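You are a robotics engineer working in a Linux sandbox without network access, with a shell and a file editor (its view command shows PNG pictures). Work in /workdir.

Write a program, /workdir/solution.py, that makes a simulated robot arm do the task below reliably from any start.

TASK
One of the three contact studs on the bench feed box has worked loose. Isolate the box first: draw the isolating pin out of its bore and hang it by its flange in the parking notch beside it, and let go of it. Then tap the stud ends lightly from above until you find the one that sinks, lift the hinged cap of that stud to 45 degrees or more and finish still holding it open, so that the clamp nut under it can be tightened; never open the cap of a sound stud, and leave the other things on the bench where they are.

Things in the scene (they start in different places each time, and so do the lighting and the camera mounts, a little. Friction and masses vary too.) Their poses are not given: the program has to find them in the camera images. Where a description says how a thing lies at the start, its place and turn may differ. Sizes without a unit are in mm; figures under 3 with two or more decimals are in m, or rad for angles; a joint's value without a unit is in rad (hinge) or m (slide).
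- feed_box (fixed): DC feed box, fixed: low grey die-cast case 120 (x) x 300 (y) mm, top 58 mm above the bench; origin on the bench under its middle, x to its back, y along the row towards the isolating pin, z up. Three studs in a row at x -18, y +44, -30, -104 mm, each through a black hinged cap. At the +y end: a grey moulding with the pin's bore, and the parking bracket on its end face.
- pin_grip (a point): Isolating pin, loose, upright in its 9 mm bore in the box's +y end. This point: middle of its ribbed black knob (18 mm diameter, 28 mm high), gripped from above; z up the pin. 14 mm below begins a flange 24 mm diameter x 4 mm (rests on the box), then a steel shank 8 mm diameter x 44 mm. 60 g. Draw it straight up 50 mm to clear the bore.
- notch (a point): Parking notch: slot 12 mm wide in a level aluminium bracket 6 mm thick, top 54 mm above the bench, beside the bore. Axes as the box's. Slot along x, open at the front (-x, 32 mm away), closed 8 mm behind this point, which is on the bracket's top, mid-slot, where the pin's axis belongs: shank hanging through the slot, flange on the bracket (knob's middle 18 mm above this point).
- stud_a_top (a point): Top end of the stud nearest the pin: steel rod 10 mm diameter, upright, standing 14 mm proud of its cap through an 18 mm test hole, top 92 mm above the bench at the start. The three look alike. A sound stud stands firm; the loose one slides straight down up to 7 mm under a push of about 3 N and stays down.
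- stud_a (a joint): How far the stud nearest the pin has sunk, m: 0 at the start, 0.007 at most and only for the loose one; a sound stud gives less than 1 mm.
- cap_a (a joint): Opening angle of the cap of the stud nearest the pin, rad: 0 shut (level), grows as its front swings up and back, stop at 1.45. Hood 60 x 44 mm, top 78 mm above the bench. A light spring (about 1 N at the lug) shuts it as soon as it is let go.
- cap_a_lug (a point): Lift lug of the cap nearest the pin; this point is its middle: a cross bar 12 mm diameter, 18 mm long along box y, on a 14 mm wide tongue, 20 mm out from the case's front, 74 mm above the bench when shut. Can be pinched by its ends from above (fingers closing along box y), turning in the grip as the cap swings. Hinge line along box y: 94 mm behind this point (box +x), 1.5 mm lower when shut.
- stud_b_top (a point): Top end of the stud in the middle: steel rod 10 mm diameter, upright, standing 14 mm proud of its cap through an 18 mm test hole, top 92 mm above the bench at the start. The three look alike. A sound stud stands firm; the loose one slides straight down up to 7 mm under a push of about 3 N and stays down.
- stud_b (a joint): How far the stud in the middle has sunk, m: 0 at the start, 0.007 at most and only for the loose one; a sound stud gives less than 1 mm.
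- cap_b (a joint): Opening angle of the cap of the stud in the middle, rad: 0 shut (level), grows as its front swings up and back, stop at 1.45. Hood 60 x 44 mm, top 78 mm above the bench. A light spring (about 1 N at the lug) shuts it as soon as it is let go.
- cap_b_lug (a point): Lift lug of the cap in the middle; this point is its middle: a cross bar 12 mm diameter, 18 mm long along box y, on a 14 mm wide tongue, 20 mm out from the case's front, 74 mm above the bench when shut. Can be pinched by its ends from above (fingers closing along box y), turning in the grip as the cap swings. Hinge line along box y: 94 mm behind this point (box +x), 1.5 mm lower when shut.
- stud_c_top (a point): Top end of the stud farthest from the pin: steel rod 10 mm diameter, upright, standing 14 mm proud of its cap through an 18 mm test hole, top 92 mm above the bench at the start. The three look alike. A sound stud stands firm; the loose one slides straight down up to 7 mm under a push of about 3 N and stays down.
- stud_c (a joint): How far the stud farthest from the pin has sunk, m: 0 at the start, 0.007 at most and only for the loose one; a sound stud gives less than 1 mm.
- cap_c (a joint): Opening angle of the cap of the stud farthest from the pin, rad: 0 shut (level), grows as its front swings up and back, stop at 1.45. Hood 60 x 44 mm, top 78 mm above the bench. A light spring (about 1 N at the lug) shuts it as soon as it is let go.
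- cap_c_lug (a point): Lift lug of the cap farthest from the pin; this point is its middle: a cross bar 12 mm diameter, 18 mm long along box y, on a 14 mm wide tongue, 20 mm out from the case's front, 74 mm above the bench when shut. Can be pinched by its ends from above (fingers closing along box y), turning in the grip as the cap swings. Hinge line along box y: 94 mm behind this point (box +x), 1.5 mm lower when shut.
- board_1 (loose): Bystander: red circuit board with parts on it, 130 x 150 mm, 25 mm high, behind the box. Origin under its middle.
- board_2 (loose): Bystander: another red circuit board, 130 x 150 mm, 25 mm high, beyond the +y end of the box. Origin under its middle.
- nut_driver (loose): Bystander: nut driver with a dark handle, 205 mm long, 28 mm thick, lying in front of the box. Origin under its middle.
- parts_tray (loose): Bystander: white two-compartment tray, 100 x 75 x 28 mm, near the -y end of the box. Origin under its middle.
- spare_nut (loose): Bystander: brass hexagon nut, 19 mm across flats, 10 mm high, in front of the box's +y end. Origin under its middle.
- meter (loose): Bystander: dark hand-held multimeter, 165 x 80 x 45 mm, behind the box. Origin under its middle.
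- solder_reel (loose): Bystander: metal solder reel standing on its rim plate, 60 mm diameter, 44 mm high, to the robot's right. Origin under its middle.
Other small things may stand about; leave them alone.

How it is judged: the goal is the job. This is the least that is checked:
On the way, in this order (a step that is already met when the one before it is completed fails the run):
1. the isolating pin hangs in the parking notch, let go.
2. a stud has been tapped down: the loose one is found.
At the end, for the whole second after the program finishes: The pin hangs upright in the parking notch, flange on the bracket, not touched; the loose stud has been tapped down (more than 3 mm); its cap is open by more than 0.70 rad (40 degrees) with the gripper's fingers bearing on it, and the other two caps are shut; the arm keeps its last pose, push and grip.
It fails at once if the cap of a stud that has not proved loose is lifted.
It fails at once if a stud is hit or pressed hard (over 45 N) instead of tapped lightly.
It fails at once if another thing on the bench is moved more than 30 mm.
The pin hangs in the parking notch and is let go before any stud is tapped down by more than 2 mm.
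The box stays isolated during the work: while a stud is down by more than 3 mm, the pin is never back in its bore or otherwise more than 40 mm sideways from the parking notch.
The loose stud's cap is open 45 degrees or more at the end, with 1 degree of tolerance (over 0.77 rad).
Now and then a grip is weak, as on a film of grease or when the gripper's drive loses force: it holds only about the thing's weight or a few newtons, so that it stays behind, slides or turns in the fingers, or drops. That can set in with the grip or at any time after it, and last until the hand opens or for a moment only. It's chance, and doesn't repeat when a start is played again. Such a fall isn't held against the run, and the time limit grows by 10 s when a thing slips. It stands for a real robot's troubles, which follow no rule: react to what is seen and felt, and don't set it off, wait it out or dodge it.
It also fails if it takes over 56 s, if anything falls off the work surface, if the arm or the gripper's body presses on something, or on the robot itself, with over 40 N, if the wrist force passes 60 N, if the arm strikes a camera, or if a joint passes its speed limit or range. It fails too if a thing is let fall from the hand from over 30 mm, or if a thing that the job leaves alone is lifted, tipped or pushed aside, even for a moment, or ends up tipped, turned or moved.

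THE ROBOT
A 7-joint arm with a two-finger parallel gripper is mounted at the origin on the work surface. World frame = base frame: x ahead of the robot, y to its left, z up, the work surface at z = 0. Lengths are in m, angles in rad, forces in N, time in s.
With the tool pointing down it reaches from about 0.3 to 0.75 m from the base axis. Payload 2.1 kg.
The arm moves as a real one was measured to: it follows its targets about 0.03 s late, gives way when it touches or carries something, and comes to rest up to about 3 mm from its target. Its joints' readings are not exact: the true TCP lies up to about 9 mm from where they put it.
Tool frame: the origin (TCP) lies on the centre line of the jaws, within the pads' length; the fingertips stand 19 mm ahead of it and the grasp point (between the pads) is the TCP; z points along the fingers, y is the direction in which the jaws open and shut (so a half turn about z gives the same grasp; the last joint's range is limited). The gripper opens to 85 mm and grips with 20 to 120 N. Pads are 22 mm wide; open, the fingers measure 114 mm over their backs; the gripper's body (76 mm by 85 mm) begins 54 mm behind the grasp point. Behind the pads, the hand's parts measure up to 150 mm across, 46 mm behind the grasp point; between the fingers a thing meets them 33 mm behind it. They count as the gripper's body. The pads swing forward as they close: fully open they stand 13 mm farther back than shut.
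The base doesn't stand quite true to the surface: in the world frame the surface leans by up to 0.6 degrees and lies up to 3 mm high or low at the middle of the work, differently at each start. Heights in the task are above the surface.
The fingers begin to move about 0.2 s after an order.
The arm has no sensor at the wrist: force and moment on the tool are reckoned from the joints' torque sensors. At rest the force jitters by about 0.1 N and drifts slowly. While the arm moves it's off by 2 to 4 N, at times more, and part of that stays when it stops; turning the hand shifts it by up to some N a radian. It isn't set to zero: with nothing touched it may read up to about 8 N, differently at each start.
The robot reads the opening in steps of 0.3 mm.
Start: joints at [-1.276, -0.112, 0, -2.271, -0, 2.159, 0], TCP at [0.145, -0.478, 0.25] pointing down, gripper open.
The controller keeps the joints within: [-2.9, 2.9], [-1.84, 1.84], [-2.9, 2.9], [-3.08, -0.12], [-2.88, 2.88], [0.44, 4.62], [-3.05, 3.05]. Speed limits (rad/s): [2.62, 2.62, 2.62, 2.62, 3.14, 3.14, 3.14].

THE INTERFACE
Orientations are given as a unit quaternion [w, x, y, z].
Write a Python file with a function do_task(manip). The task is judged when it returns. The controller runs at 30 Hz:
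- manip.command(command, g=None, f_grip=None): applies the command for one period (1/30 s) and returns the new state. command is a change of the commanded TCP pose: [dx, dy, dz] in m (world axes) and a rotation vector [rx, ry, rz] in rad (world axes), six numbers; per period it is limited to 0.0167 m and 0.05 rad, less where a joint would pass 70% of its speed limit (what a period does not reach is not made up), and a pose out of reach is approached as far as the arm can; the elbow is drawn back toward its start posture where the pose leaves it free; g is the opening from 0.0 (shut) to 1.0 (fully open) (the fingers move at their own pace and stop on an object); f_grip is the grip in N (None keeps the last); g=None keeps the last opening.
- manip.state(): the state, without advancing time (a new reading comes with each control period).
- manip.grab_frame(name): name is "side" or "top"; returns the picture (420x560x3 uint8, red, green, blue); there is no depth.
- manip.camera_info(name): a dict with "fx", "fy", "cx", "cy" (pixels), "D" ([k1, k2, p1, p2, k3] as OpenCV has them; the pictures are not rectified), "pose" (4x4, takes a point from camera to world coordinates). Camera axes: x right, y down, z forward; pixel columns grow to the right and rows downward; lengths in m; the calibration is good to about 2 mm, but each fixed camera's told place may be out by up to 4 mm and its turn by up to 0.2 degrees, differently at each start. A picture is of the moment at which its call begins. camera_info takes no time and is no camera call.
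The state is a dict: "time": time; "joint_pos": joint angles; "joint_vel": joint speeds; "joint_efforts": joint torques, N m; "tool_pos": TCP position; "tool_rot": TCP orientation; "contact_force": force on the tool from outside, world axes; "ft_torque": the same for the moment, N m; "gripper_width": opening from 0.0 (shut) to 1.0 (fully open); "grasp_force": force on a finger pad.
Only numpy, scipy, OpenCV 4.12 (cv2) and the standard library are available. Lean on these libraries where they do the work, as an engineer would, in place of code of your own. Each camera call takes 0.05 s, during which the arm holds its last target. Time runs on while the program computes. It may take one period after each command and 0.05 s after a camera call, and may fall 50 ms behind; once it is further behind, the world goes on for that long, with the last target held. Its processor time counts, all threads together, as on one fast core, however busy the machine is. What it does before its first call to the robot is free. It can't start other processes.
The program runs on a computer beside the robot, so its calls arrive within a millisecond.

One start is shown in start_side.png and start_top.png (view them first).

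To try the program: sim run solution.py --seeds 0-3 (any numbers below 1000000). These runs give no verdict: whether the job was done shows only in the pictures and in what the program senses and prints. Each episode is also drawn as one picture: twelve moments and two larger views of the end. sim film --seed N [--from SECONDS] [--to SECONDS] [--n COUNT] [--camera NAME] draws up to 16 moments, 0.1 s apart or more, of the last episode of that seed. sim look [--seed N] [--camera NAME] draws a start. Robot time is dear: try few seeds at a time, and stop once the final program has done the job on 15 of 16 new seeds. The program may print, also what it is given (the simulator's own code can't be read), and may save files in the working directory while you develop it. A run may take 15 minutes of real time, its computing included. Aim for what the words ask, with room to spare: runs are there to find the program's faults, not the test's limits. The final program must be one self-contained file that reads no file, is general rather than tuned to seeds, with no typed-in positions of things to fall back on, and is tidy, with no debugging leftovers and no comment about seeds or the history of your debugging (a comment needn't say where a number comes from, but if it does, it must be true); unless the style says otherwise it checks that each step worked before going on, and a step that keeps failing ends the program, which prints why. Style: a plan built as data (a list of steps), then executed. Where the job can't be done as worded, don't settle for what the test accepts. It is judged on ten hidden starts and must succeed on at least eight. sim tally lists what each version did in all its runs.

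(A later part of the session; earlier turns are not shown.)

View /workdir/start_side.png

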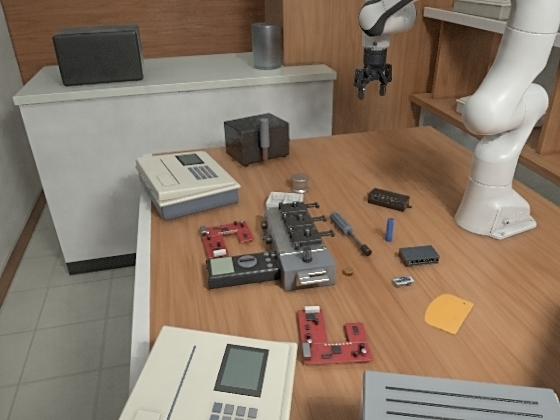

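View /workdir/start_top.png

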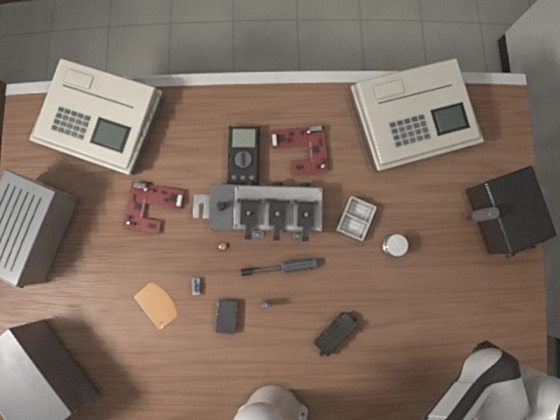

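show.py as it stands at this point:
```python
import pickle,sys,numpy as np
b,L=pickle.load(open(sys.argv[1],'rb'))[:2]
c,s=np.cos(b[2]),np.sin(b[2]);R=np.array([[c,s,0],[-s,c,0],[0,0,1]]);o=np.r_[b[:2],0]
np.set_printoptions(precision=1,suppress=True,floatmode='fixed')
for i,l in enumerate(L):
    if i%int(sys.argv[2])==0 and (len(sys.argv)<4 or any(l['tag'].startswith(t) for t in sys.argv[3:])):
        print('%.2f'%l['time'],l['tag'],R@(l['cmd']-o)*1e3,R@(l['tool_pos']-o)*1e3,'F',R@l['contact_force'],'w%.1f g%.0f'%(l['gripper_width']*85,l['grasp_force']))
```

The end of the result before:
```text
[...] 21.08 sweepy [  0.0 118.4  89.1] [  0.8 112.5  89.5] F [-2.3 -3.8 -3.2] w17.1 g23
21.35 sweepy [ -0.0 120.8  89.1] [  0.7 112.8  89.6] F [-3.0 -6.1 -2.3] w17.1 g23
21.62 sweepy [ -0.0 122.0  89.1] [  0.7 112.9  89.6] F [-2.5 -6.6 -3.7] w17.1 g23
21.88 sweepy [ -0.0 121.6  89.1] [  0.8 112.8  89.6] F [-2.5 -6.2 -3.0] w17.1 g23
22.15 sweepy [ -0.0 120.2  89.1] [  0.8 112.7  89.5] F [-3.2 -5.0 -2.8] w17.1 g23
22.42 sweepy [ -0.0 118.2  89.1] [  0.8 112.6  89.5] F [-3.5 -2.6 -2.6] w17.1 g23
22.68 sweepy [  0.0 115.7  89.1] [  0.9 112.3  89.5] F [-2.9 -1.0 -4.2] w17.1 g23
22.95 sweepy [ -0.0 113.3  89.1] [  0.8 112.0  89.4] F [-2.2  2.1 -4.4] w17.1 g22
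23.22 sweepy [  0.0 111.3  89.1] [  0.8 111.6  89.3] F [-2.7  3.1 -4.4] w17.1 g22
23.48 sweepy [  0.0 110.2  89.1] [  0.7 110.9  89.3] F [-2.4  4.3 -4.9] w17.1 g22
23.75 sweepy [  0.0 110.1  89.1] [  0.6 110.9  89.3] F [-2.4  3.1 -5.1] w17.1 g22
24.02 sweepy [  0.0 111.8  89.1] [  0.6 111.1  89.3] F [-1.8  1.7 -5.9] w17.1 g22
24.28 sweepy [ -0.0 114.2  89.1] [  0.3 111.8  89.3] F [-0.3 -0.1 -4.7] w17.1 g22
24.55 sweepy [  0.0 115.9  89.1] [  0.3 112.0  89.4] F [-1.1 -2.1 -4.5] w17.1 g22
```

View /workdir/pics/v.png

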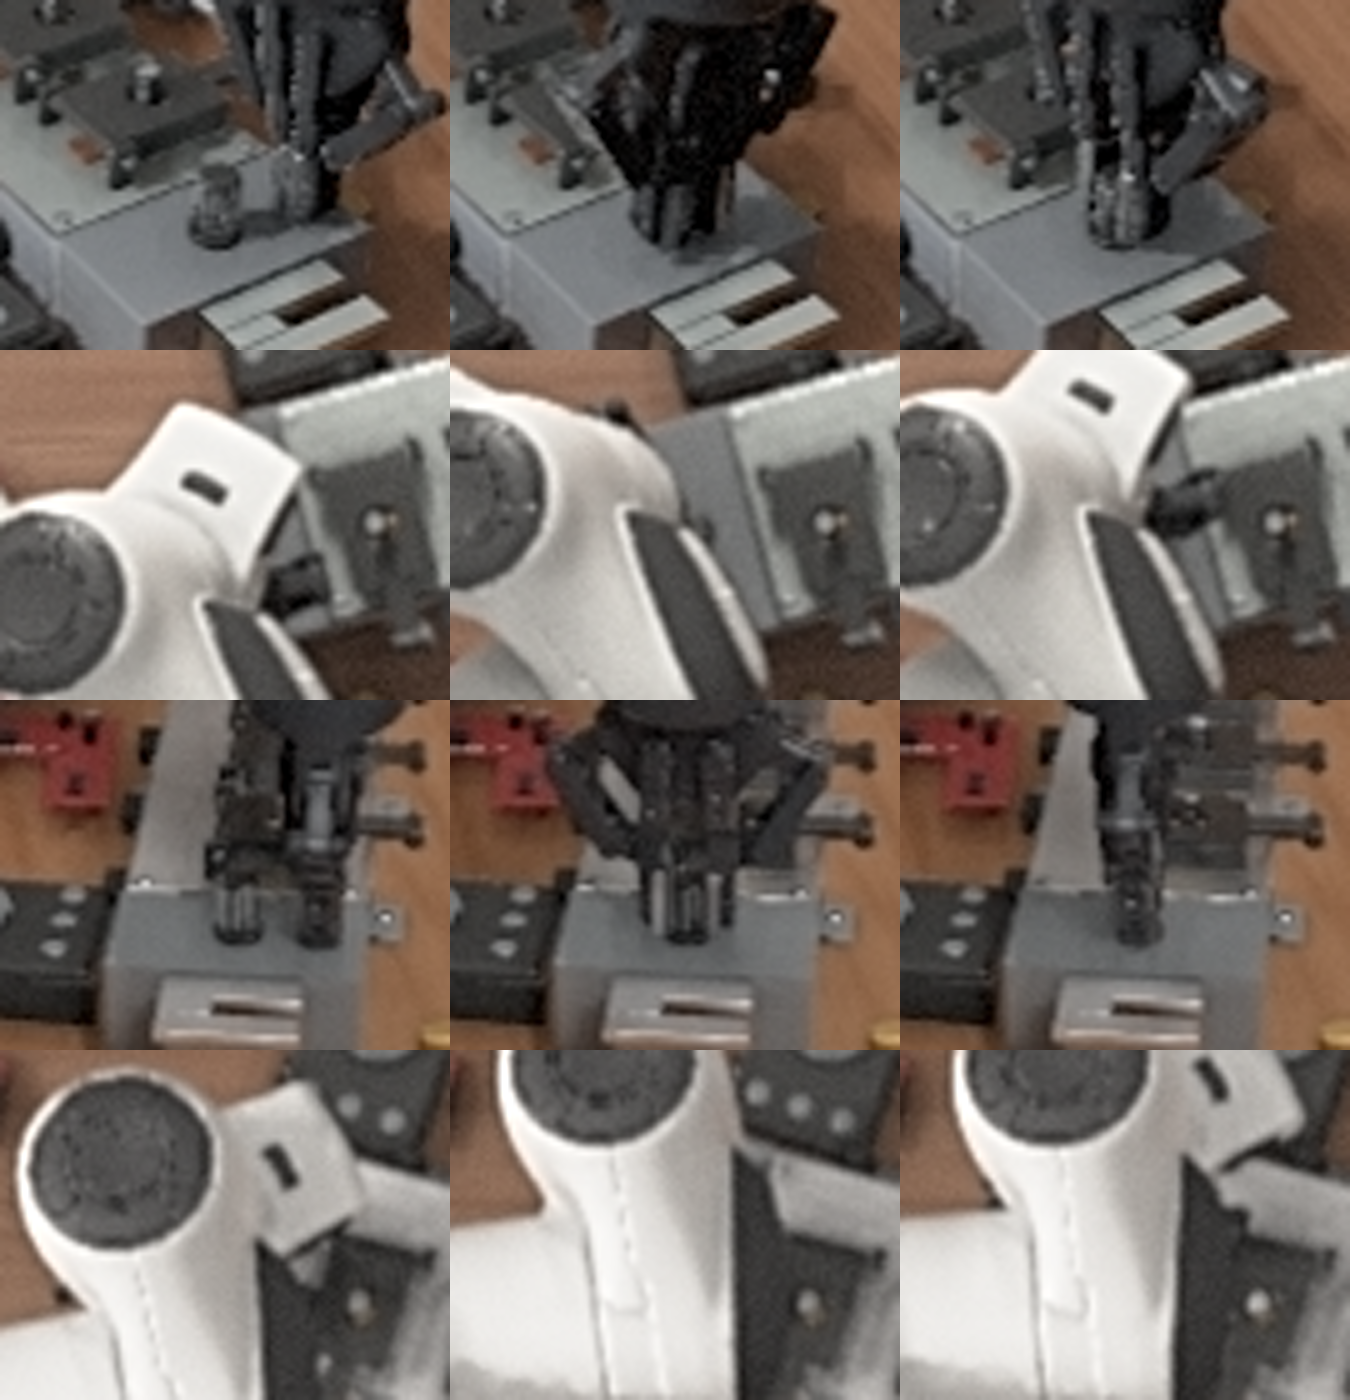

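```bash
cd /workdir; cat > solution.py <<'E'
"""Isolate the feed box, find its loose stud and hold that stud's cap open.

The top camera gives the box's place and turn. The centimetre or so by which
camera and arm disagree is then taken out by touch: the fingertips feel the
box's top, and pinching the pin in its bore draws the yielding arm onto the
pin's axis. All later moves are made in the box frame corrected in this way.
Lengths are in m, angles in rad, forces in N.
"""
from collections import Counter, namedtuple

import cv2
import numpy as np
from scipy import ndimage
from scipy.spatial.transform import Rotation

# The box, in its own frame.
BOX_TOP = 0.058
BORE = np.array([0.0, 0.116, BOX_TOP])      # where the pin's flange rests
NOTCH = np.array([0.0, 0.172, 0.054])       # where it is to rest
STUD_X, STUD_TOP, STUD_TRAVEL = -0.018, 0.092, 0.007
STUD_Y = {"a": 0.044, "b": -0.030, "c": -0.104}
LUG_X, LUG_Z, LUG_RADIUS = -0.080, 0.074, 0.094
SHANK = 0.044

# The hand.
PERIOD = 1 / 30
STROKE = 0.085
TIP = 0.019                 # shut fingertips ahead of the TCP
JAWS_ALONG_X, JAWS_ALONG_Y = -np.pi / 2, 0.0
UP = np.array([0.0, 0.0, 1.0])

# The job.
PIN_GRIP = 0.026            # TCP above the underside of the pin's flange
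PIN_DRAW = 0.050
TRAVEL_Z = 0.130            # TCP height at which the fingers clear pin and studs
CAP_ANGLE = np.radians(60)


class StepFailed(Exception):
    """A step's check did not pass; the message says why."""


def check(condition, reason):
    if not condition:
        raise StepFailed(reason)


class Frame:
    """A level frame: an origin and a turn about z."""

    def __init__(self, origin, yaw):
        self.origin, self.yaw = np.array(origin, float), yaw
        self.axes = Rotation.from_euler("z", yaw).as_matrix()

    def world(self, points):
        return np.asarray(points) @ self.axes.T + self.origin

    def local(self, points):
        return (np.asarray(points) - self.origin) @ self.axes


# ---------------------------------------------------------------- seeing

class View:
    """A camera picture that can be sampled at world points."""

    def __init__(self, manip, name, frames=2):
        self.info = manip.camera_info(name)
        self.rgb = np.mean([manip.grab_frame(name) for _ in range(frames)], 0, dtype=np.float32)
        self.grey = self.rgb.min(2)     # keeps metal bright and darkens the wood

    def pixels(self, points):
        info = self.info
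        pose = np.asarray(info["pose"])
        local = (points - pose[:3, 3]) @ pose[:3, :3]
        ray = local[..., :2] / local[..., 2:]
        r2 = (ray ** 2).sum(-1, keepdims=True)
        k1, k2, _, _, k3 = info["D"]
        ray = ray * (1 + r2 * (k1 + r2 * (k2 + r2 * k3)))
        return (ray * [info["fx"], info["fy"]] + [info["cx"], info["cy"]]).astype(np.float32)

    def sample(self, points):
        return cv2.remap(self.grey, self.pixels(points), None, cv2.INTER_CUBIC)


def level_grid(xs, ys, z):
    return np.stack(np.broadcast_arrays(xs[:, None], ys[None, :], z), -1)


def match_caps(view):
    """Rough box frame and match score, from the three dark caps on the bright lid."""
    cell, half_x, half_y = 0.003, 25, 45
    bench = level_grid(np.arange(0.25, 0.85, cell), np.arange(-0.42, 0.42, cell), 0.075)
    picture = view.sample(bench)
    patch = level_grid(np.arange(-half_x, half_x + 1) * cell, np.arange(-half_y, half_y + 1) * cell, 0.0)
    middle = np.array([0.0, STUD_Y["b"], 0.0])
    best_score, best_frame = -1.0, None
    for yaw in np.radians(np.arange(-42, 43, 3)):
        turn = Frame((0, 0, 0), yaw)
        x, y, _ = np.moveaxis(turn.local(patch) + middle, -1, 0)
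        lid = (abs(x) < 0.056) & (y > -0.146) & (y < 0.078)
        shade = np.ones(x.shape, np.float32)
        for stud_y in STUD_Y.values():
            shade[(abs(x - STUD_X) < 0.030) & (abs(y - stud_y) < 0.022)] = 0
            shade[(x < 0) & (abs(y - stud_y) < 0.007)] = 0
            shade[np.hypot(x - STUD_X, y - stud_y) < 0.005] = 1
        scores = cv2.matchTemplate(picture, shade, cv2.TM_CCOEFF_NORMED, mask=lid.astype(np.float32))
        _, score, _, (col, row) = cv2.minMaxLoc(np.nan_to_num(scores, posinf=0.0))
        if score > best_score:
            centre = bench[row + half_x, col + half_y] * [1, 1, 0]
            best_score, best_frame = score, Frame(centre - turn.world(middle), yaw)
    return best_frame, best_score


def fit_studs(view, rough):
    """Box frame through the three bright stud ends, and the largest misfit."""
    span = np.arange(-0.012, 0.0121, 0.0005)
    model = np.array([[STUD_X, y, STUD_TOP] for y in STUD_Y.values()])
    seen = []
    for x, y, z in model:
        grid = rough.world(level_grid(x + span, y + span, z))
        patch = ndimage.gaussian_filter(view.sample(grid), 4)
        blobs, _ = ndimage.label(patch > (patch.max() + np.median(patch)) / 2)
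        seen.append(grid[blobs == blobs.flat[patch.argmax()]].mean(0))
    row = seen[0] - seen[-1]
    turn = Frame((0, 0, 0), np.arctan2(-row[0], row[1]))
    frame = Frame(np.mean(seen - turn.world(model), 0), turn.yaw)
    return frame, np.linalg.norm(frame.world(model) - seen, axis=1).max()


# ---------------------------------------------------------------- moving

class Arm:
    """Moves the downward-pointing hand; positions and forces are in self.frame."""

    def __init__(self, manip):
        self.manip = manip
        self.state = manip.state()
        self.frame = Frame((0, 0, 0), 0.0)
        self.target = np.array(self.state["tool_pos"])
        self.rotation = Rotation.from_quat(self.state["tool_rot"], scalar_first=True)
        self.trim = np.zeros(3)     # added to the target to make up for where the arm comes to rest

    @property
    def pos(self):
        return self.frame.local(self.state["tool_pos"])

    @property
    def goal(self):
        return self.frame.local(self.target - self.trim)

    @property
    def force(self):
        return self.state["contact_force"] @ self.frame.axes

    @property
    def width(self):
        return self.state["gripper_width"] * STROKE

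    def tick(self, goal=None, rotation=None, width=None, grip=None):
        """Run one control period."""
        target = self.target if goal is None else self.frame.world(goal) + self.trim
        rotation = self.rotation if rotation is None else rotation
        change = np.r_[target - self.target, (rotation * self.rotation.inv()).as_rotvec()]
        self.state = self.manip.command(change, None if width is None else width / STROKE, grip)
        self.target, self.rotation = target, rotation

    def wait(self, seconds):
        """Hold still; returns the mean force."""
        forces = []
        for _ in range(round(seconds / PERIOD)):
            self.tick()
            forces.append(self.force)
        return np.mean(forces, 0)

    def follow(self, path, seconds, turn=np.zeros(3), width=None, stop=None):
        """Ease along path(0..1). Returns False if stop() cut the move short."""
        start, count = self.rotation, int(np.ceil(seconds / PERIOD))
        for u in (1 - np.cos(np.linspace(0, np.pi, count + 1)[1:])) / 2:
            self.tick(path(u), Rotation.from_rotvec(u * turn) * start, width)
            if stop and stop():
                return False
        return True

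    def move(self, goal, jaws=None, speed=0.25, width=None, stop=None):
        """Move in a straight line, turning the jaws on the way."""
        start, goal = self.goal, np.array(goal, float)
        turn = np.zeros(3)
        if jaws is not None:
            wanted = Rotation.from_euler("xz", [np.pi, self.frame.yaw + jaws])
            turn = (wanted * self.rotation.inv()).as_rotvec()
        distance = np.linalg.norm(goal - start)
        seconds = max(distance / speed, np.linalg.norm(turn) / 0.9, 2.8 * np.sqrt(distance), 0.1)
        return self.follow(lambda u: start + u * (goal - start), seconds, turn, width, stop)

    def rise(self, z, width=None):
        self.move([*self.goal[:2], z], width=width)

    def settle(self, tolerance=0.0005):
        """Trim the target until the free arm rests at its goal."""
        goal = self.goal
        self.wait(0.1)
        for _ in range(20):
            error = goal - self.pos
            if np.linalg.norm(error) < tolerance:
                break
            self.trim = self.trim + 0.15 * self.frame.axes @ error
            self.tick(goal)

    def fingers(self, width, grip=None):
        """Set the opening and wait until the fingers have stopped."""
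        widths = []
        for _ in range(45):
            self.tick(width=width, grip=grip)
            widths.append(self.width)
            if len(widths) >= 12 and np.ptp(widths[-4:]) < 0.0005:
                break

    def press_down(self, lowest, force, speed=0.025):
        """Descend, slowing as resistance builds, until it stays at `force`.

        Returns the TCP height then, or None if nothing is met above `lowest`.
        """
        idle = self.wait(0.13)[2]
        firm = 0
        while self.pos[2] > lowest and self.goal[2] > lowest - 0.008:
            load = (self.force[2] - idle) / force
            firm = firm + 1 if load > 1 else 0
            if firm == 4:
                return self.pos[2]
            pace = 0.0 if firm else np.clip(1.3 - 1.2 * load, 0.15, 1.0)
            self.tick(self.goal - pace * speed * PERIOD * UP)
        return None

    def pinch(self, axis, grip):
        """Shut the jaws on a fixed thing and go with its pull along `axis`."""
        self.fingers(0.0, grip)
        if self.holding():
            goal = self.goal
            goal[axis] = self.pos[axis]
            self.move(goal)
            self.wait(0.1)
        return self.holding()

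    def holding(self):
        """Whether the jaws are shut on 18 mm, the size of both the knob and a lug."""
        return 0.0150 < self.width < 0.0215


# ---------------------------------------------------------------- the job

class Job:
    """The steps of the task. Each raises StepFailed if its check does not pass."""

    def __init__(self, manip):
        self.manip = manip
        self.arm = Arm(manip)
        self.loose = None

    def correct_frame(self, axis, error):
        box = self.arm.frame
        box.origin = box.origin + error * box.axes[:, axis]

    def find_box(self, attempt):
        view = View(self.manip, "top")
        rough, score = match_caps(view)
        check(score > 0.45, f"no feed box in the top picture (match {score:.2f})")
        box, misfit = fit_studs(view, rough)
        check(misfit < 0.003, f"the stud ends seen are {misfit * 1e3:.1f} mm off their row")
        self.arm.frame = box

    def feel_height(self, attempt):
        arm = self.arm
        spot = BORE + [-0.040, 0, TIP]
        arm.move(spot + 0.070 * UP, JAWS_ALONG_X, speed=0.28, width=0.0)
        arm.move(spot + 0.018 * UP)
        arm.settle(0.001)
        z = arm.press_down(spot[2] - 0.018, force=10)
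        if z is not None:
            self.correct_frame(2, z - spot[2])
        arm.rise(TRAVEL_Z)
        check(z is not None, "the box's top was not felt")

    def pinch_pin(self, attempt, axis, jaws):
        arm = self.arm
        spot = BORE + PIN_GRIP * UP
        spot[1 - axis] += (0.0, 0.010, -0.010)[attempt % 3]
        arm.move([*spot[:2], TRAVEL_Z], jaws, width=0.050)
        arm.move(spot)
        arm.settle()
        found = arm.pinch(axis, 20)
        if found:
            self.correct_frame(axis, arm.pos[axis] - BORE[axis])
        if axis == 0 or not found:
            arm.fingers(0.050)
            arm.rise(TRAVEL_Z - 0.010)
        check(found, "the pin's knob is not between the fingers")

    def draw_pin(self, attempt):
        arm = self.arm
        arm.tick(grip=50)
        arm.wait(0.3)
        arm.move(arm.goal + PIN_DRAW * UP)
        arm.wait(0.1)
        check(arm.holding(), "the pin stayed behind")

    def hang_pin(self, attempt):
        arm = self.arm
        arm.move(NOTCH + (PIN_GRIP + PIN_DRAW + 0.004) * UP)
        arm.settle()
        z = arm.press_down(NOTCH[2] + PIN_GRIP - 0.006, force=8, speed=0.04)
        print("seat", z)
        check(z is not None and z < NOTCH[2] + PIN_GRIP + 0.03, "not seated")
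        arm.fingers(0.040)
        arm.rise(TRAVEL_Z)

    def tap_studs(self, attempt):
        arm = self.arm
        level = STUD_TOP + TIP
        for name, y in STUD_Y.items():
            arm.move([STUD_X, y, TRAVEL_Z], width=0.0)
            if name == "a":
                View(self.manip, "side")
            arm.move([STUD_X, y, level + 0.006])
            arm.settle(0.001)
            z = arm.press_down(level - 0.012, force=10)
            arm.rise(TRAVEL_Z)
            check(z is not None, f"missed stud {name}")
            print(name, "sank", level - z)
            if level - z > 0.6 * STUD_TRAVEL:
                self.loose = name
                return
            level = z
        check(False, "no stud sank")

    def grip_lug(self, attempt):
        arm = self.arm
        y = STUD_Y[self.loose]
        arm.move([LUG_X, y, TRAVEL_Z], width=0.045)
        arm.move([LUG_X, y, LUG_Z + 0.006])
        arm.settle()
        check(arm.pinch(1, 30), "the lug is not between the fingers")

    def lift_cap(self, attempt):
        arm = self.arm
        start = arm.goal

        def arc(u):
            angle = u * CAP_ANGLE
            return start + LUG_RADIUS * np.array([1 - np.cos(angle), 0, np.sin(angle)])

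        arm.follow(arc, 2.0)
        arm.wait(1.0)
        check(arm.holding(), "the lug slipped out")


Step = namedtuple("Step", "name action args", defaults=[()])
PLAN = [
    Step("find the box", Job.find_box),
    Step("feel height", Job.feel_height),
    Step("pinch x", Job.pinch_pin, (0, JAWS_ALONG_X)),
    Step("pinch y", Job.pinch_pin, (1, JAWS_ALONG_Y)),
    Step("draw", Job.draw_pin),
    Step("hang", Job.hang_pin),
    Step("tap", Job.tap_studs),
    Step("grip lug", Job.grip_lug),
    Step("lift", Job.lift_cap),
]


def do_task(manip):
    job = Job(manip)
    for step in PLAN:
        try:
            step.action(job, 0, *step.args)
            print(step.name, round(job.arm.state["time"], 1), job.arm.frame.origin.round(4), job.arm.pos.round(4), job.arm.width)
        except StepFailed as e:
            print(step.name, e)
            return
E
cat > dev.py <<'E'
import sys;sys.path.insert(0,'/workdir')
import numpy as np,pickle,importlib.util
sp=importlib.util.spec_from_file_location('sol','/workdir/solution.py');sol=importlib.util.module_from_spec(sp);sp.loader.exec_module(sol)
class W:
    def __init__(s,m):s.m=m;s.L=[];s.F=[];s.job=None;s.hook=None
    def tag(s):
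        f=sys._getframe(2)
        while f and not isinstance(f.f_locals.get('self'),sol.Job):f=f.f_back
        if f:s.job=f.f_locals['self']
        return f.f_code.co_name if f else ''
    def command(s,c,g=None,f=None):
        t=s.tag()
        if s.hook:c,g,f=s.hook(s,t,c,g,f)
        r=s.m.command(c,g,f);a=s.job.arm
        s.L.append(dict(r,tag=t,cmd=a.target+c[:3],org=a.frame.origin.copy(),yaw=a.frame.yaw,rot=a.rotation.as_quat()));return r
    def state(s):return s.m.state()
    def camera_info(s,n):return s.m.camera_info(n)
    def grab_frame(s,n):
        im=s.m.grab_frame(n);s.F.append((s.m.state()['time'],s.tag(),n,im));return im
def do_task(m,hook=None):
    w=W(m);w.hook=hook;ci={n:m.camera_info(n) for n in('top','side')};k=int(abs(ci['top']['pose'][0,3])*1e7)%100000
    s0=m.grab_frame('side')
    try:sol.do_task(w)
    finally:
        pickle.dump(dict(L=w.L,F=w.F,ci=ci,s0=s0),open('/workdir/logs/%05d.pkl'%k,'wb'));print('log',k)
E
mkdir -p logs; cat > show.py <<'E'
import pickle,sys,numpy as np
from scipy.spatial.transform import Rotation as Ro
L=pickle.load(open('logs/%05d.pkl'%int(sys.argv[1]),'rb'))['L']
np.set_printoptions(precision=1,suppress=True,floatmode='fixed')
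for i,l in enumerate(L):
    c,s=np.cos(l['yaw']),np.sin(l['yaw']);R=np.array([[c,s,0],[-s,c,0],[0,0,1]]);o=l['org']
    if i%int(sys.argv[2])==0 and (len(sys.argv)<4 or any(l['tag'].startswith(t) for t in sys.argv[3:])):
        e=np.degrees((Ro.from_quat(l['tool_rot'],scalar_first=True)*Ro.from_quat(l['rot']).inv()).as_rotvec())
        print('%.2f'%l['time'],l['tag'],R@(l['cmd']-o)*1e3,R@(l['tool_pos']-o)*1e3,'F',R@l['contact_force'],'w%.1f g%.0f'%(l['gripper_width']*85,l['grasp_force']),R@e)
E
sim run dev.py --seeds 0-3
```

```text
seed 0: ran (27.22 s, 0.1 s of it while the program computed)
  peaks (forces smoothed over 0.04 s; joint_speed as a share of its limit): {'wrist_N': 9.91, 'joint_speed': 0.46}
  printed:
    find the box 0.1 [ 0.5809 -0.0482 -0.    ] [-0.294  -0.5366  0.2497] 0.08494426229508195
    feel height 5.5 [ 0.5809 -0.0482  0.0068] [-0.0394  0.1155  0.1308] 0.0
    pinch x 8.8 [ 0.5809 -0.0482  0.0068] [1.000e-04 1.159e-01 1.222e-01] 0.05016393442622951
    pinch y 12.2 [ 0.5797 -0.0522  0.0068] [1.00e-04 1.16e-01 8.45e-02] 0.01705573770491803
    draw 13.2 [ 0.5797 -0.0522  0.0068] [-0.0004  0.116   0.1344] 0.01638688524590164
    seat 0.08095968650409519
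    hang 17.3 [ 0.5797 -0.0522  0.0068] [0.0004 0.1719 0.1315] 0.040131147540983604
    a sank 0.0073145044251777536
    tap 20.8 [ 0.5797 -0.0522  0.0068] [-0.0181  0.0445  0.1334] 0.0
    grip lug 22.9 [ 0.5797 -0.0522  0.0068] [-0.0798  0.0417  0.0812] 0.01705573770491803
    lift 25.9 [ 0.5797 -0.0522  0.0068] [-0.035   0.0409  0.1602] 0.016721311475409836
    log 59892
seed 1: ran (29.84 s, 0.16 s of it while the program computed)
  peaks (forces smoothed over 0.04 s; joint_speed as a share of its limit): {'wrist_N': 10.75, 'joint_speed': 0.44}
  printed:
    find the box 0.1 [ 0.4906  0.1457 -0.    ] [-0.4991 -0.5086  0.2497] 0.08494426229508195
    feel height 5.6 [0.4906 0.1457 0.0035] [-0.0396  0.1152  0.1312] 0.0
    pinch x 8.8 [0.4919 0.1461 0.0035] [0.     0.1154 0.1221] 0.05016393442622951
    pinch y 12.2 [0.4942 0.1379 0.0035] [0.0008 0.116  0.0852] 0.01705573770491803
    draw 13.3 [0.4942 0.1379 0.0035] [-0.0004  0.1159  0.1346] 0.016052459016393444
    seat 0.08148801945641856
    hang 17.2 [0.4942 0.1379 0.0035] [0.0007 0.1717 0.1311] 0.040131147540983604
    a sank 5.769849318935927e-05
    b sank 0.006899210521755739
    tap 23.4 [0.4942 0.1379 0.0035] [-0.0177 -0.0293  0.1338] 0.0
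    grip lug 25.5 [0.4942 0.1379 0.0035] [-0.0794 -0.032   0.0812] 0.01705573770491803
    lift 28.5 [0.4942 0.1379 0.0035] [-0.0348 -0.0326  0.1602] 0.016721311475409836
    log 9736
seed 2: ran (26.62 s, 0.13 s of it while the program computed)
  peaks (forces smoothed over 0.04 s; joint_speed as a share of its limit): {'wrist_N': 10.74, 'joint_speed': 0.44}
  printed:
    find the box 0.1 [ 0.5364 -0.0469 -0.    ] [-0.275  -0.5129  0.2497] 0.08494426229508195
    feel height 5.5 [ 0.5364 -0.0469  0.0031] [-0.0394  0.1155  0.1309] 0.0
    pinch x 8.6 [ 0.5356 -0.0467  0.0031] [0.0003 0.1156 0.1222] 0.05016393442622951
    pinch y 11.9 [ 0.5348 -0.0501  0.0031] [-1.00e-04  1.16e-01  8.44e-02] 0.01705573770491803
    draw 13.0 [ 0.5348 -0.0501  0.0031] [-1.000e-04  1.158e-01  1.347e-01] 0.01638688524590164
    seat 0.08101324889671983
    hang 16.7 [ 0.5348 -0.0501  0.0031] [0.0004 0.1714 0.1311] 0.040131147540983604
    a sank 0.0074550772053604
    tap 20.1 [ 0.5348 -0.0501  0.0031] [-0.0181  0.0441  0.1334] 0.0
    grip lug 22.3 [ 0.5348 -0.0501  0.0031] [-0.0797  0.042   0.0812] 0.01705573770491803
    lift 25.3 [ 0.5348 -0.0501  0.0031] [-0.0353  0.0409  0.16  ] 0.016721311475409836
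    log 82477
seed 3: ran (29.93 s, 0.15 s of it while the program computed)
  peaks (forces smoothed over 0.04 s; joint_speed as a share of its limit): {'wrist_N': 10.79, 'joint_speed': 0.43}
  printed:
    find the box 0.1 [ 0.5529  0.0559 -0.    ] [-0.4327 -0.5136  0.2497] 0.08494426229508195
    feel height 5.9 [0.5529 0.0559 0.0007] [-0.0395  0.1152  0.1309] 0.0
    pinch x 9.0 [0.5543 0.056  0.0007] [1.000e-04 1.154e-01 1.222e-01] 0.05016393442622951
    pinch y 12.3 [0.5543 0.0548 0.0007] [-1.00e-04  1.16e-01  8.39e-02] 0.01705573770491803
    draw 13.4 [0.5543 0.0548 0.0007] [-0.0003  0.1157  0.1347] 0.01638688524590164
    seat 0.08021949936723376
    hang 17.5 [0.5543 0.0548 0.0007] [0.0007 0.1717 0.131 ] 0.040131147540983604
    a sank -9.303373463830089e-05
    b sank 0.007057247593937541
    tap 23.5 [0.5543 0.0548 0.0007] [-0.0178 -0.0295  0.1336] 0.0
    grip lug 25.6 [0.5543 0.0548 0.0007] [-0.0795 -0.031   0.0811] 0.01705573770491803
    lift 28.6 [0.5543 0.0548 0.0007] [-0.0351 -0.0316  0.1606] 0.016721311475409836
    log 14148
seed 0 drawn, picture: /workdir/pics/film_22_0.png
seed 1 drawn, picture: /workdir/pics/film_22_1.png
seed 2 drawn, picture: /workdir/pics/film_22_2.png
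seed 3 drawn, picture: /workdir/pics/film_22_3.png
4 run
```

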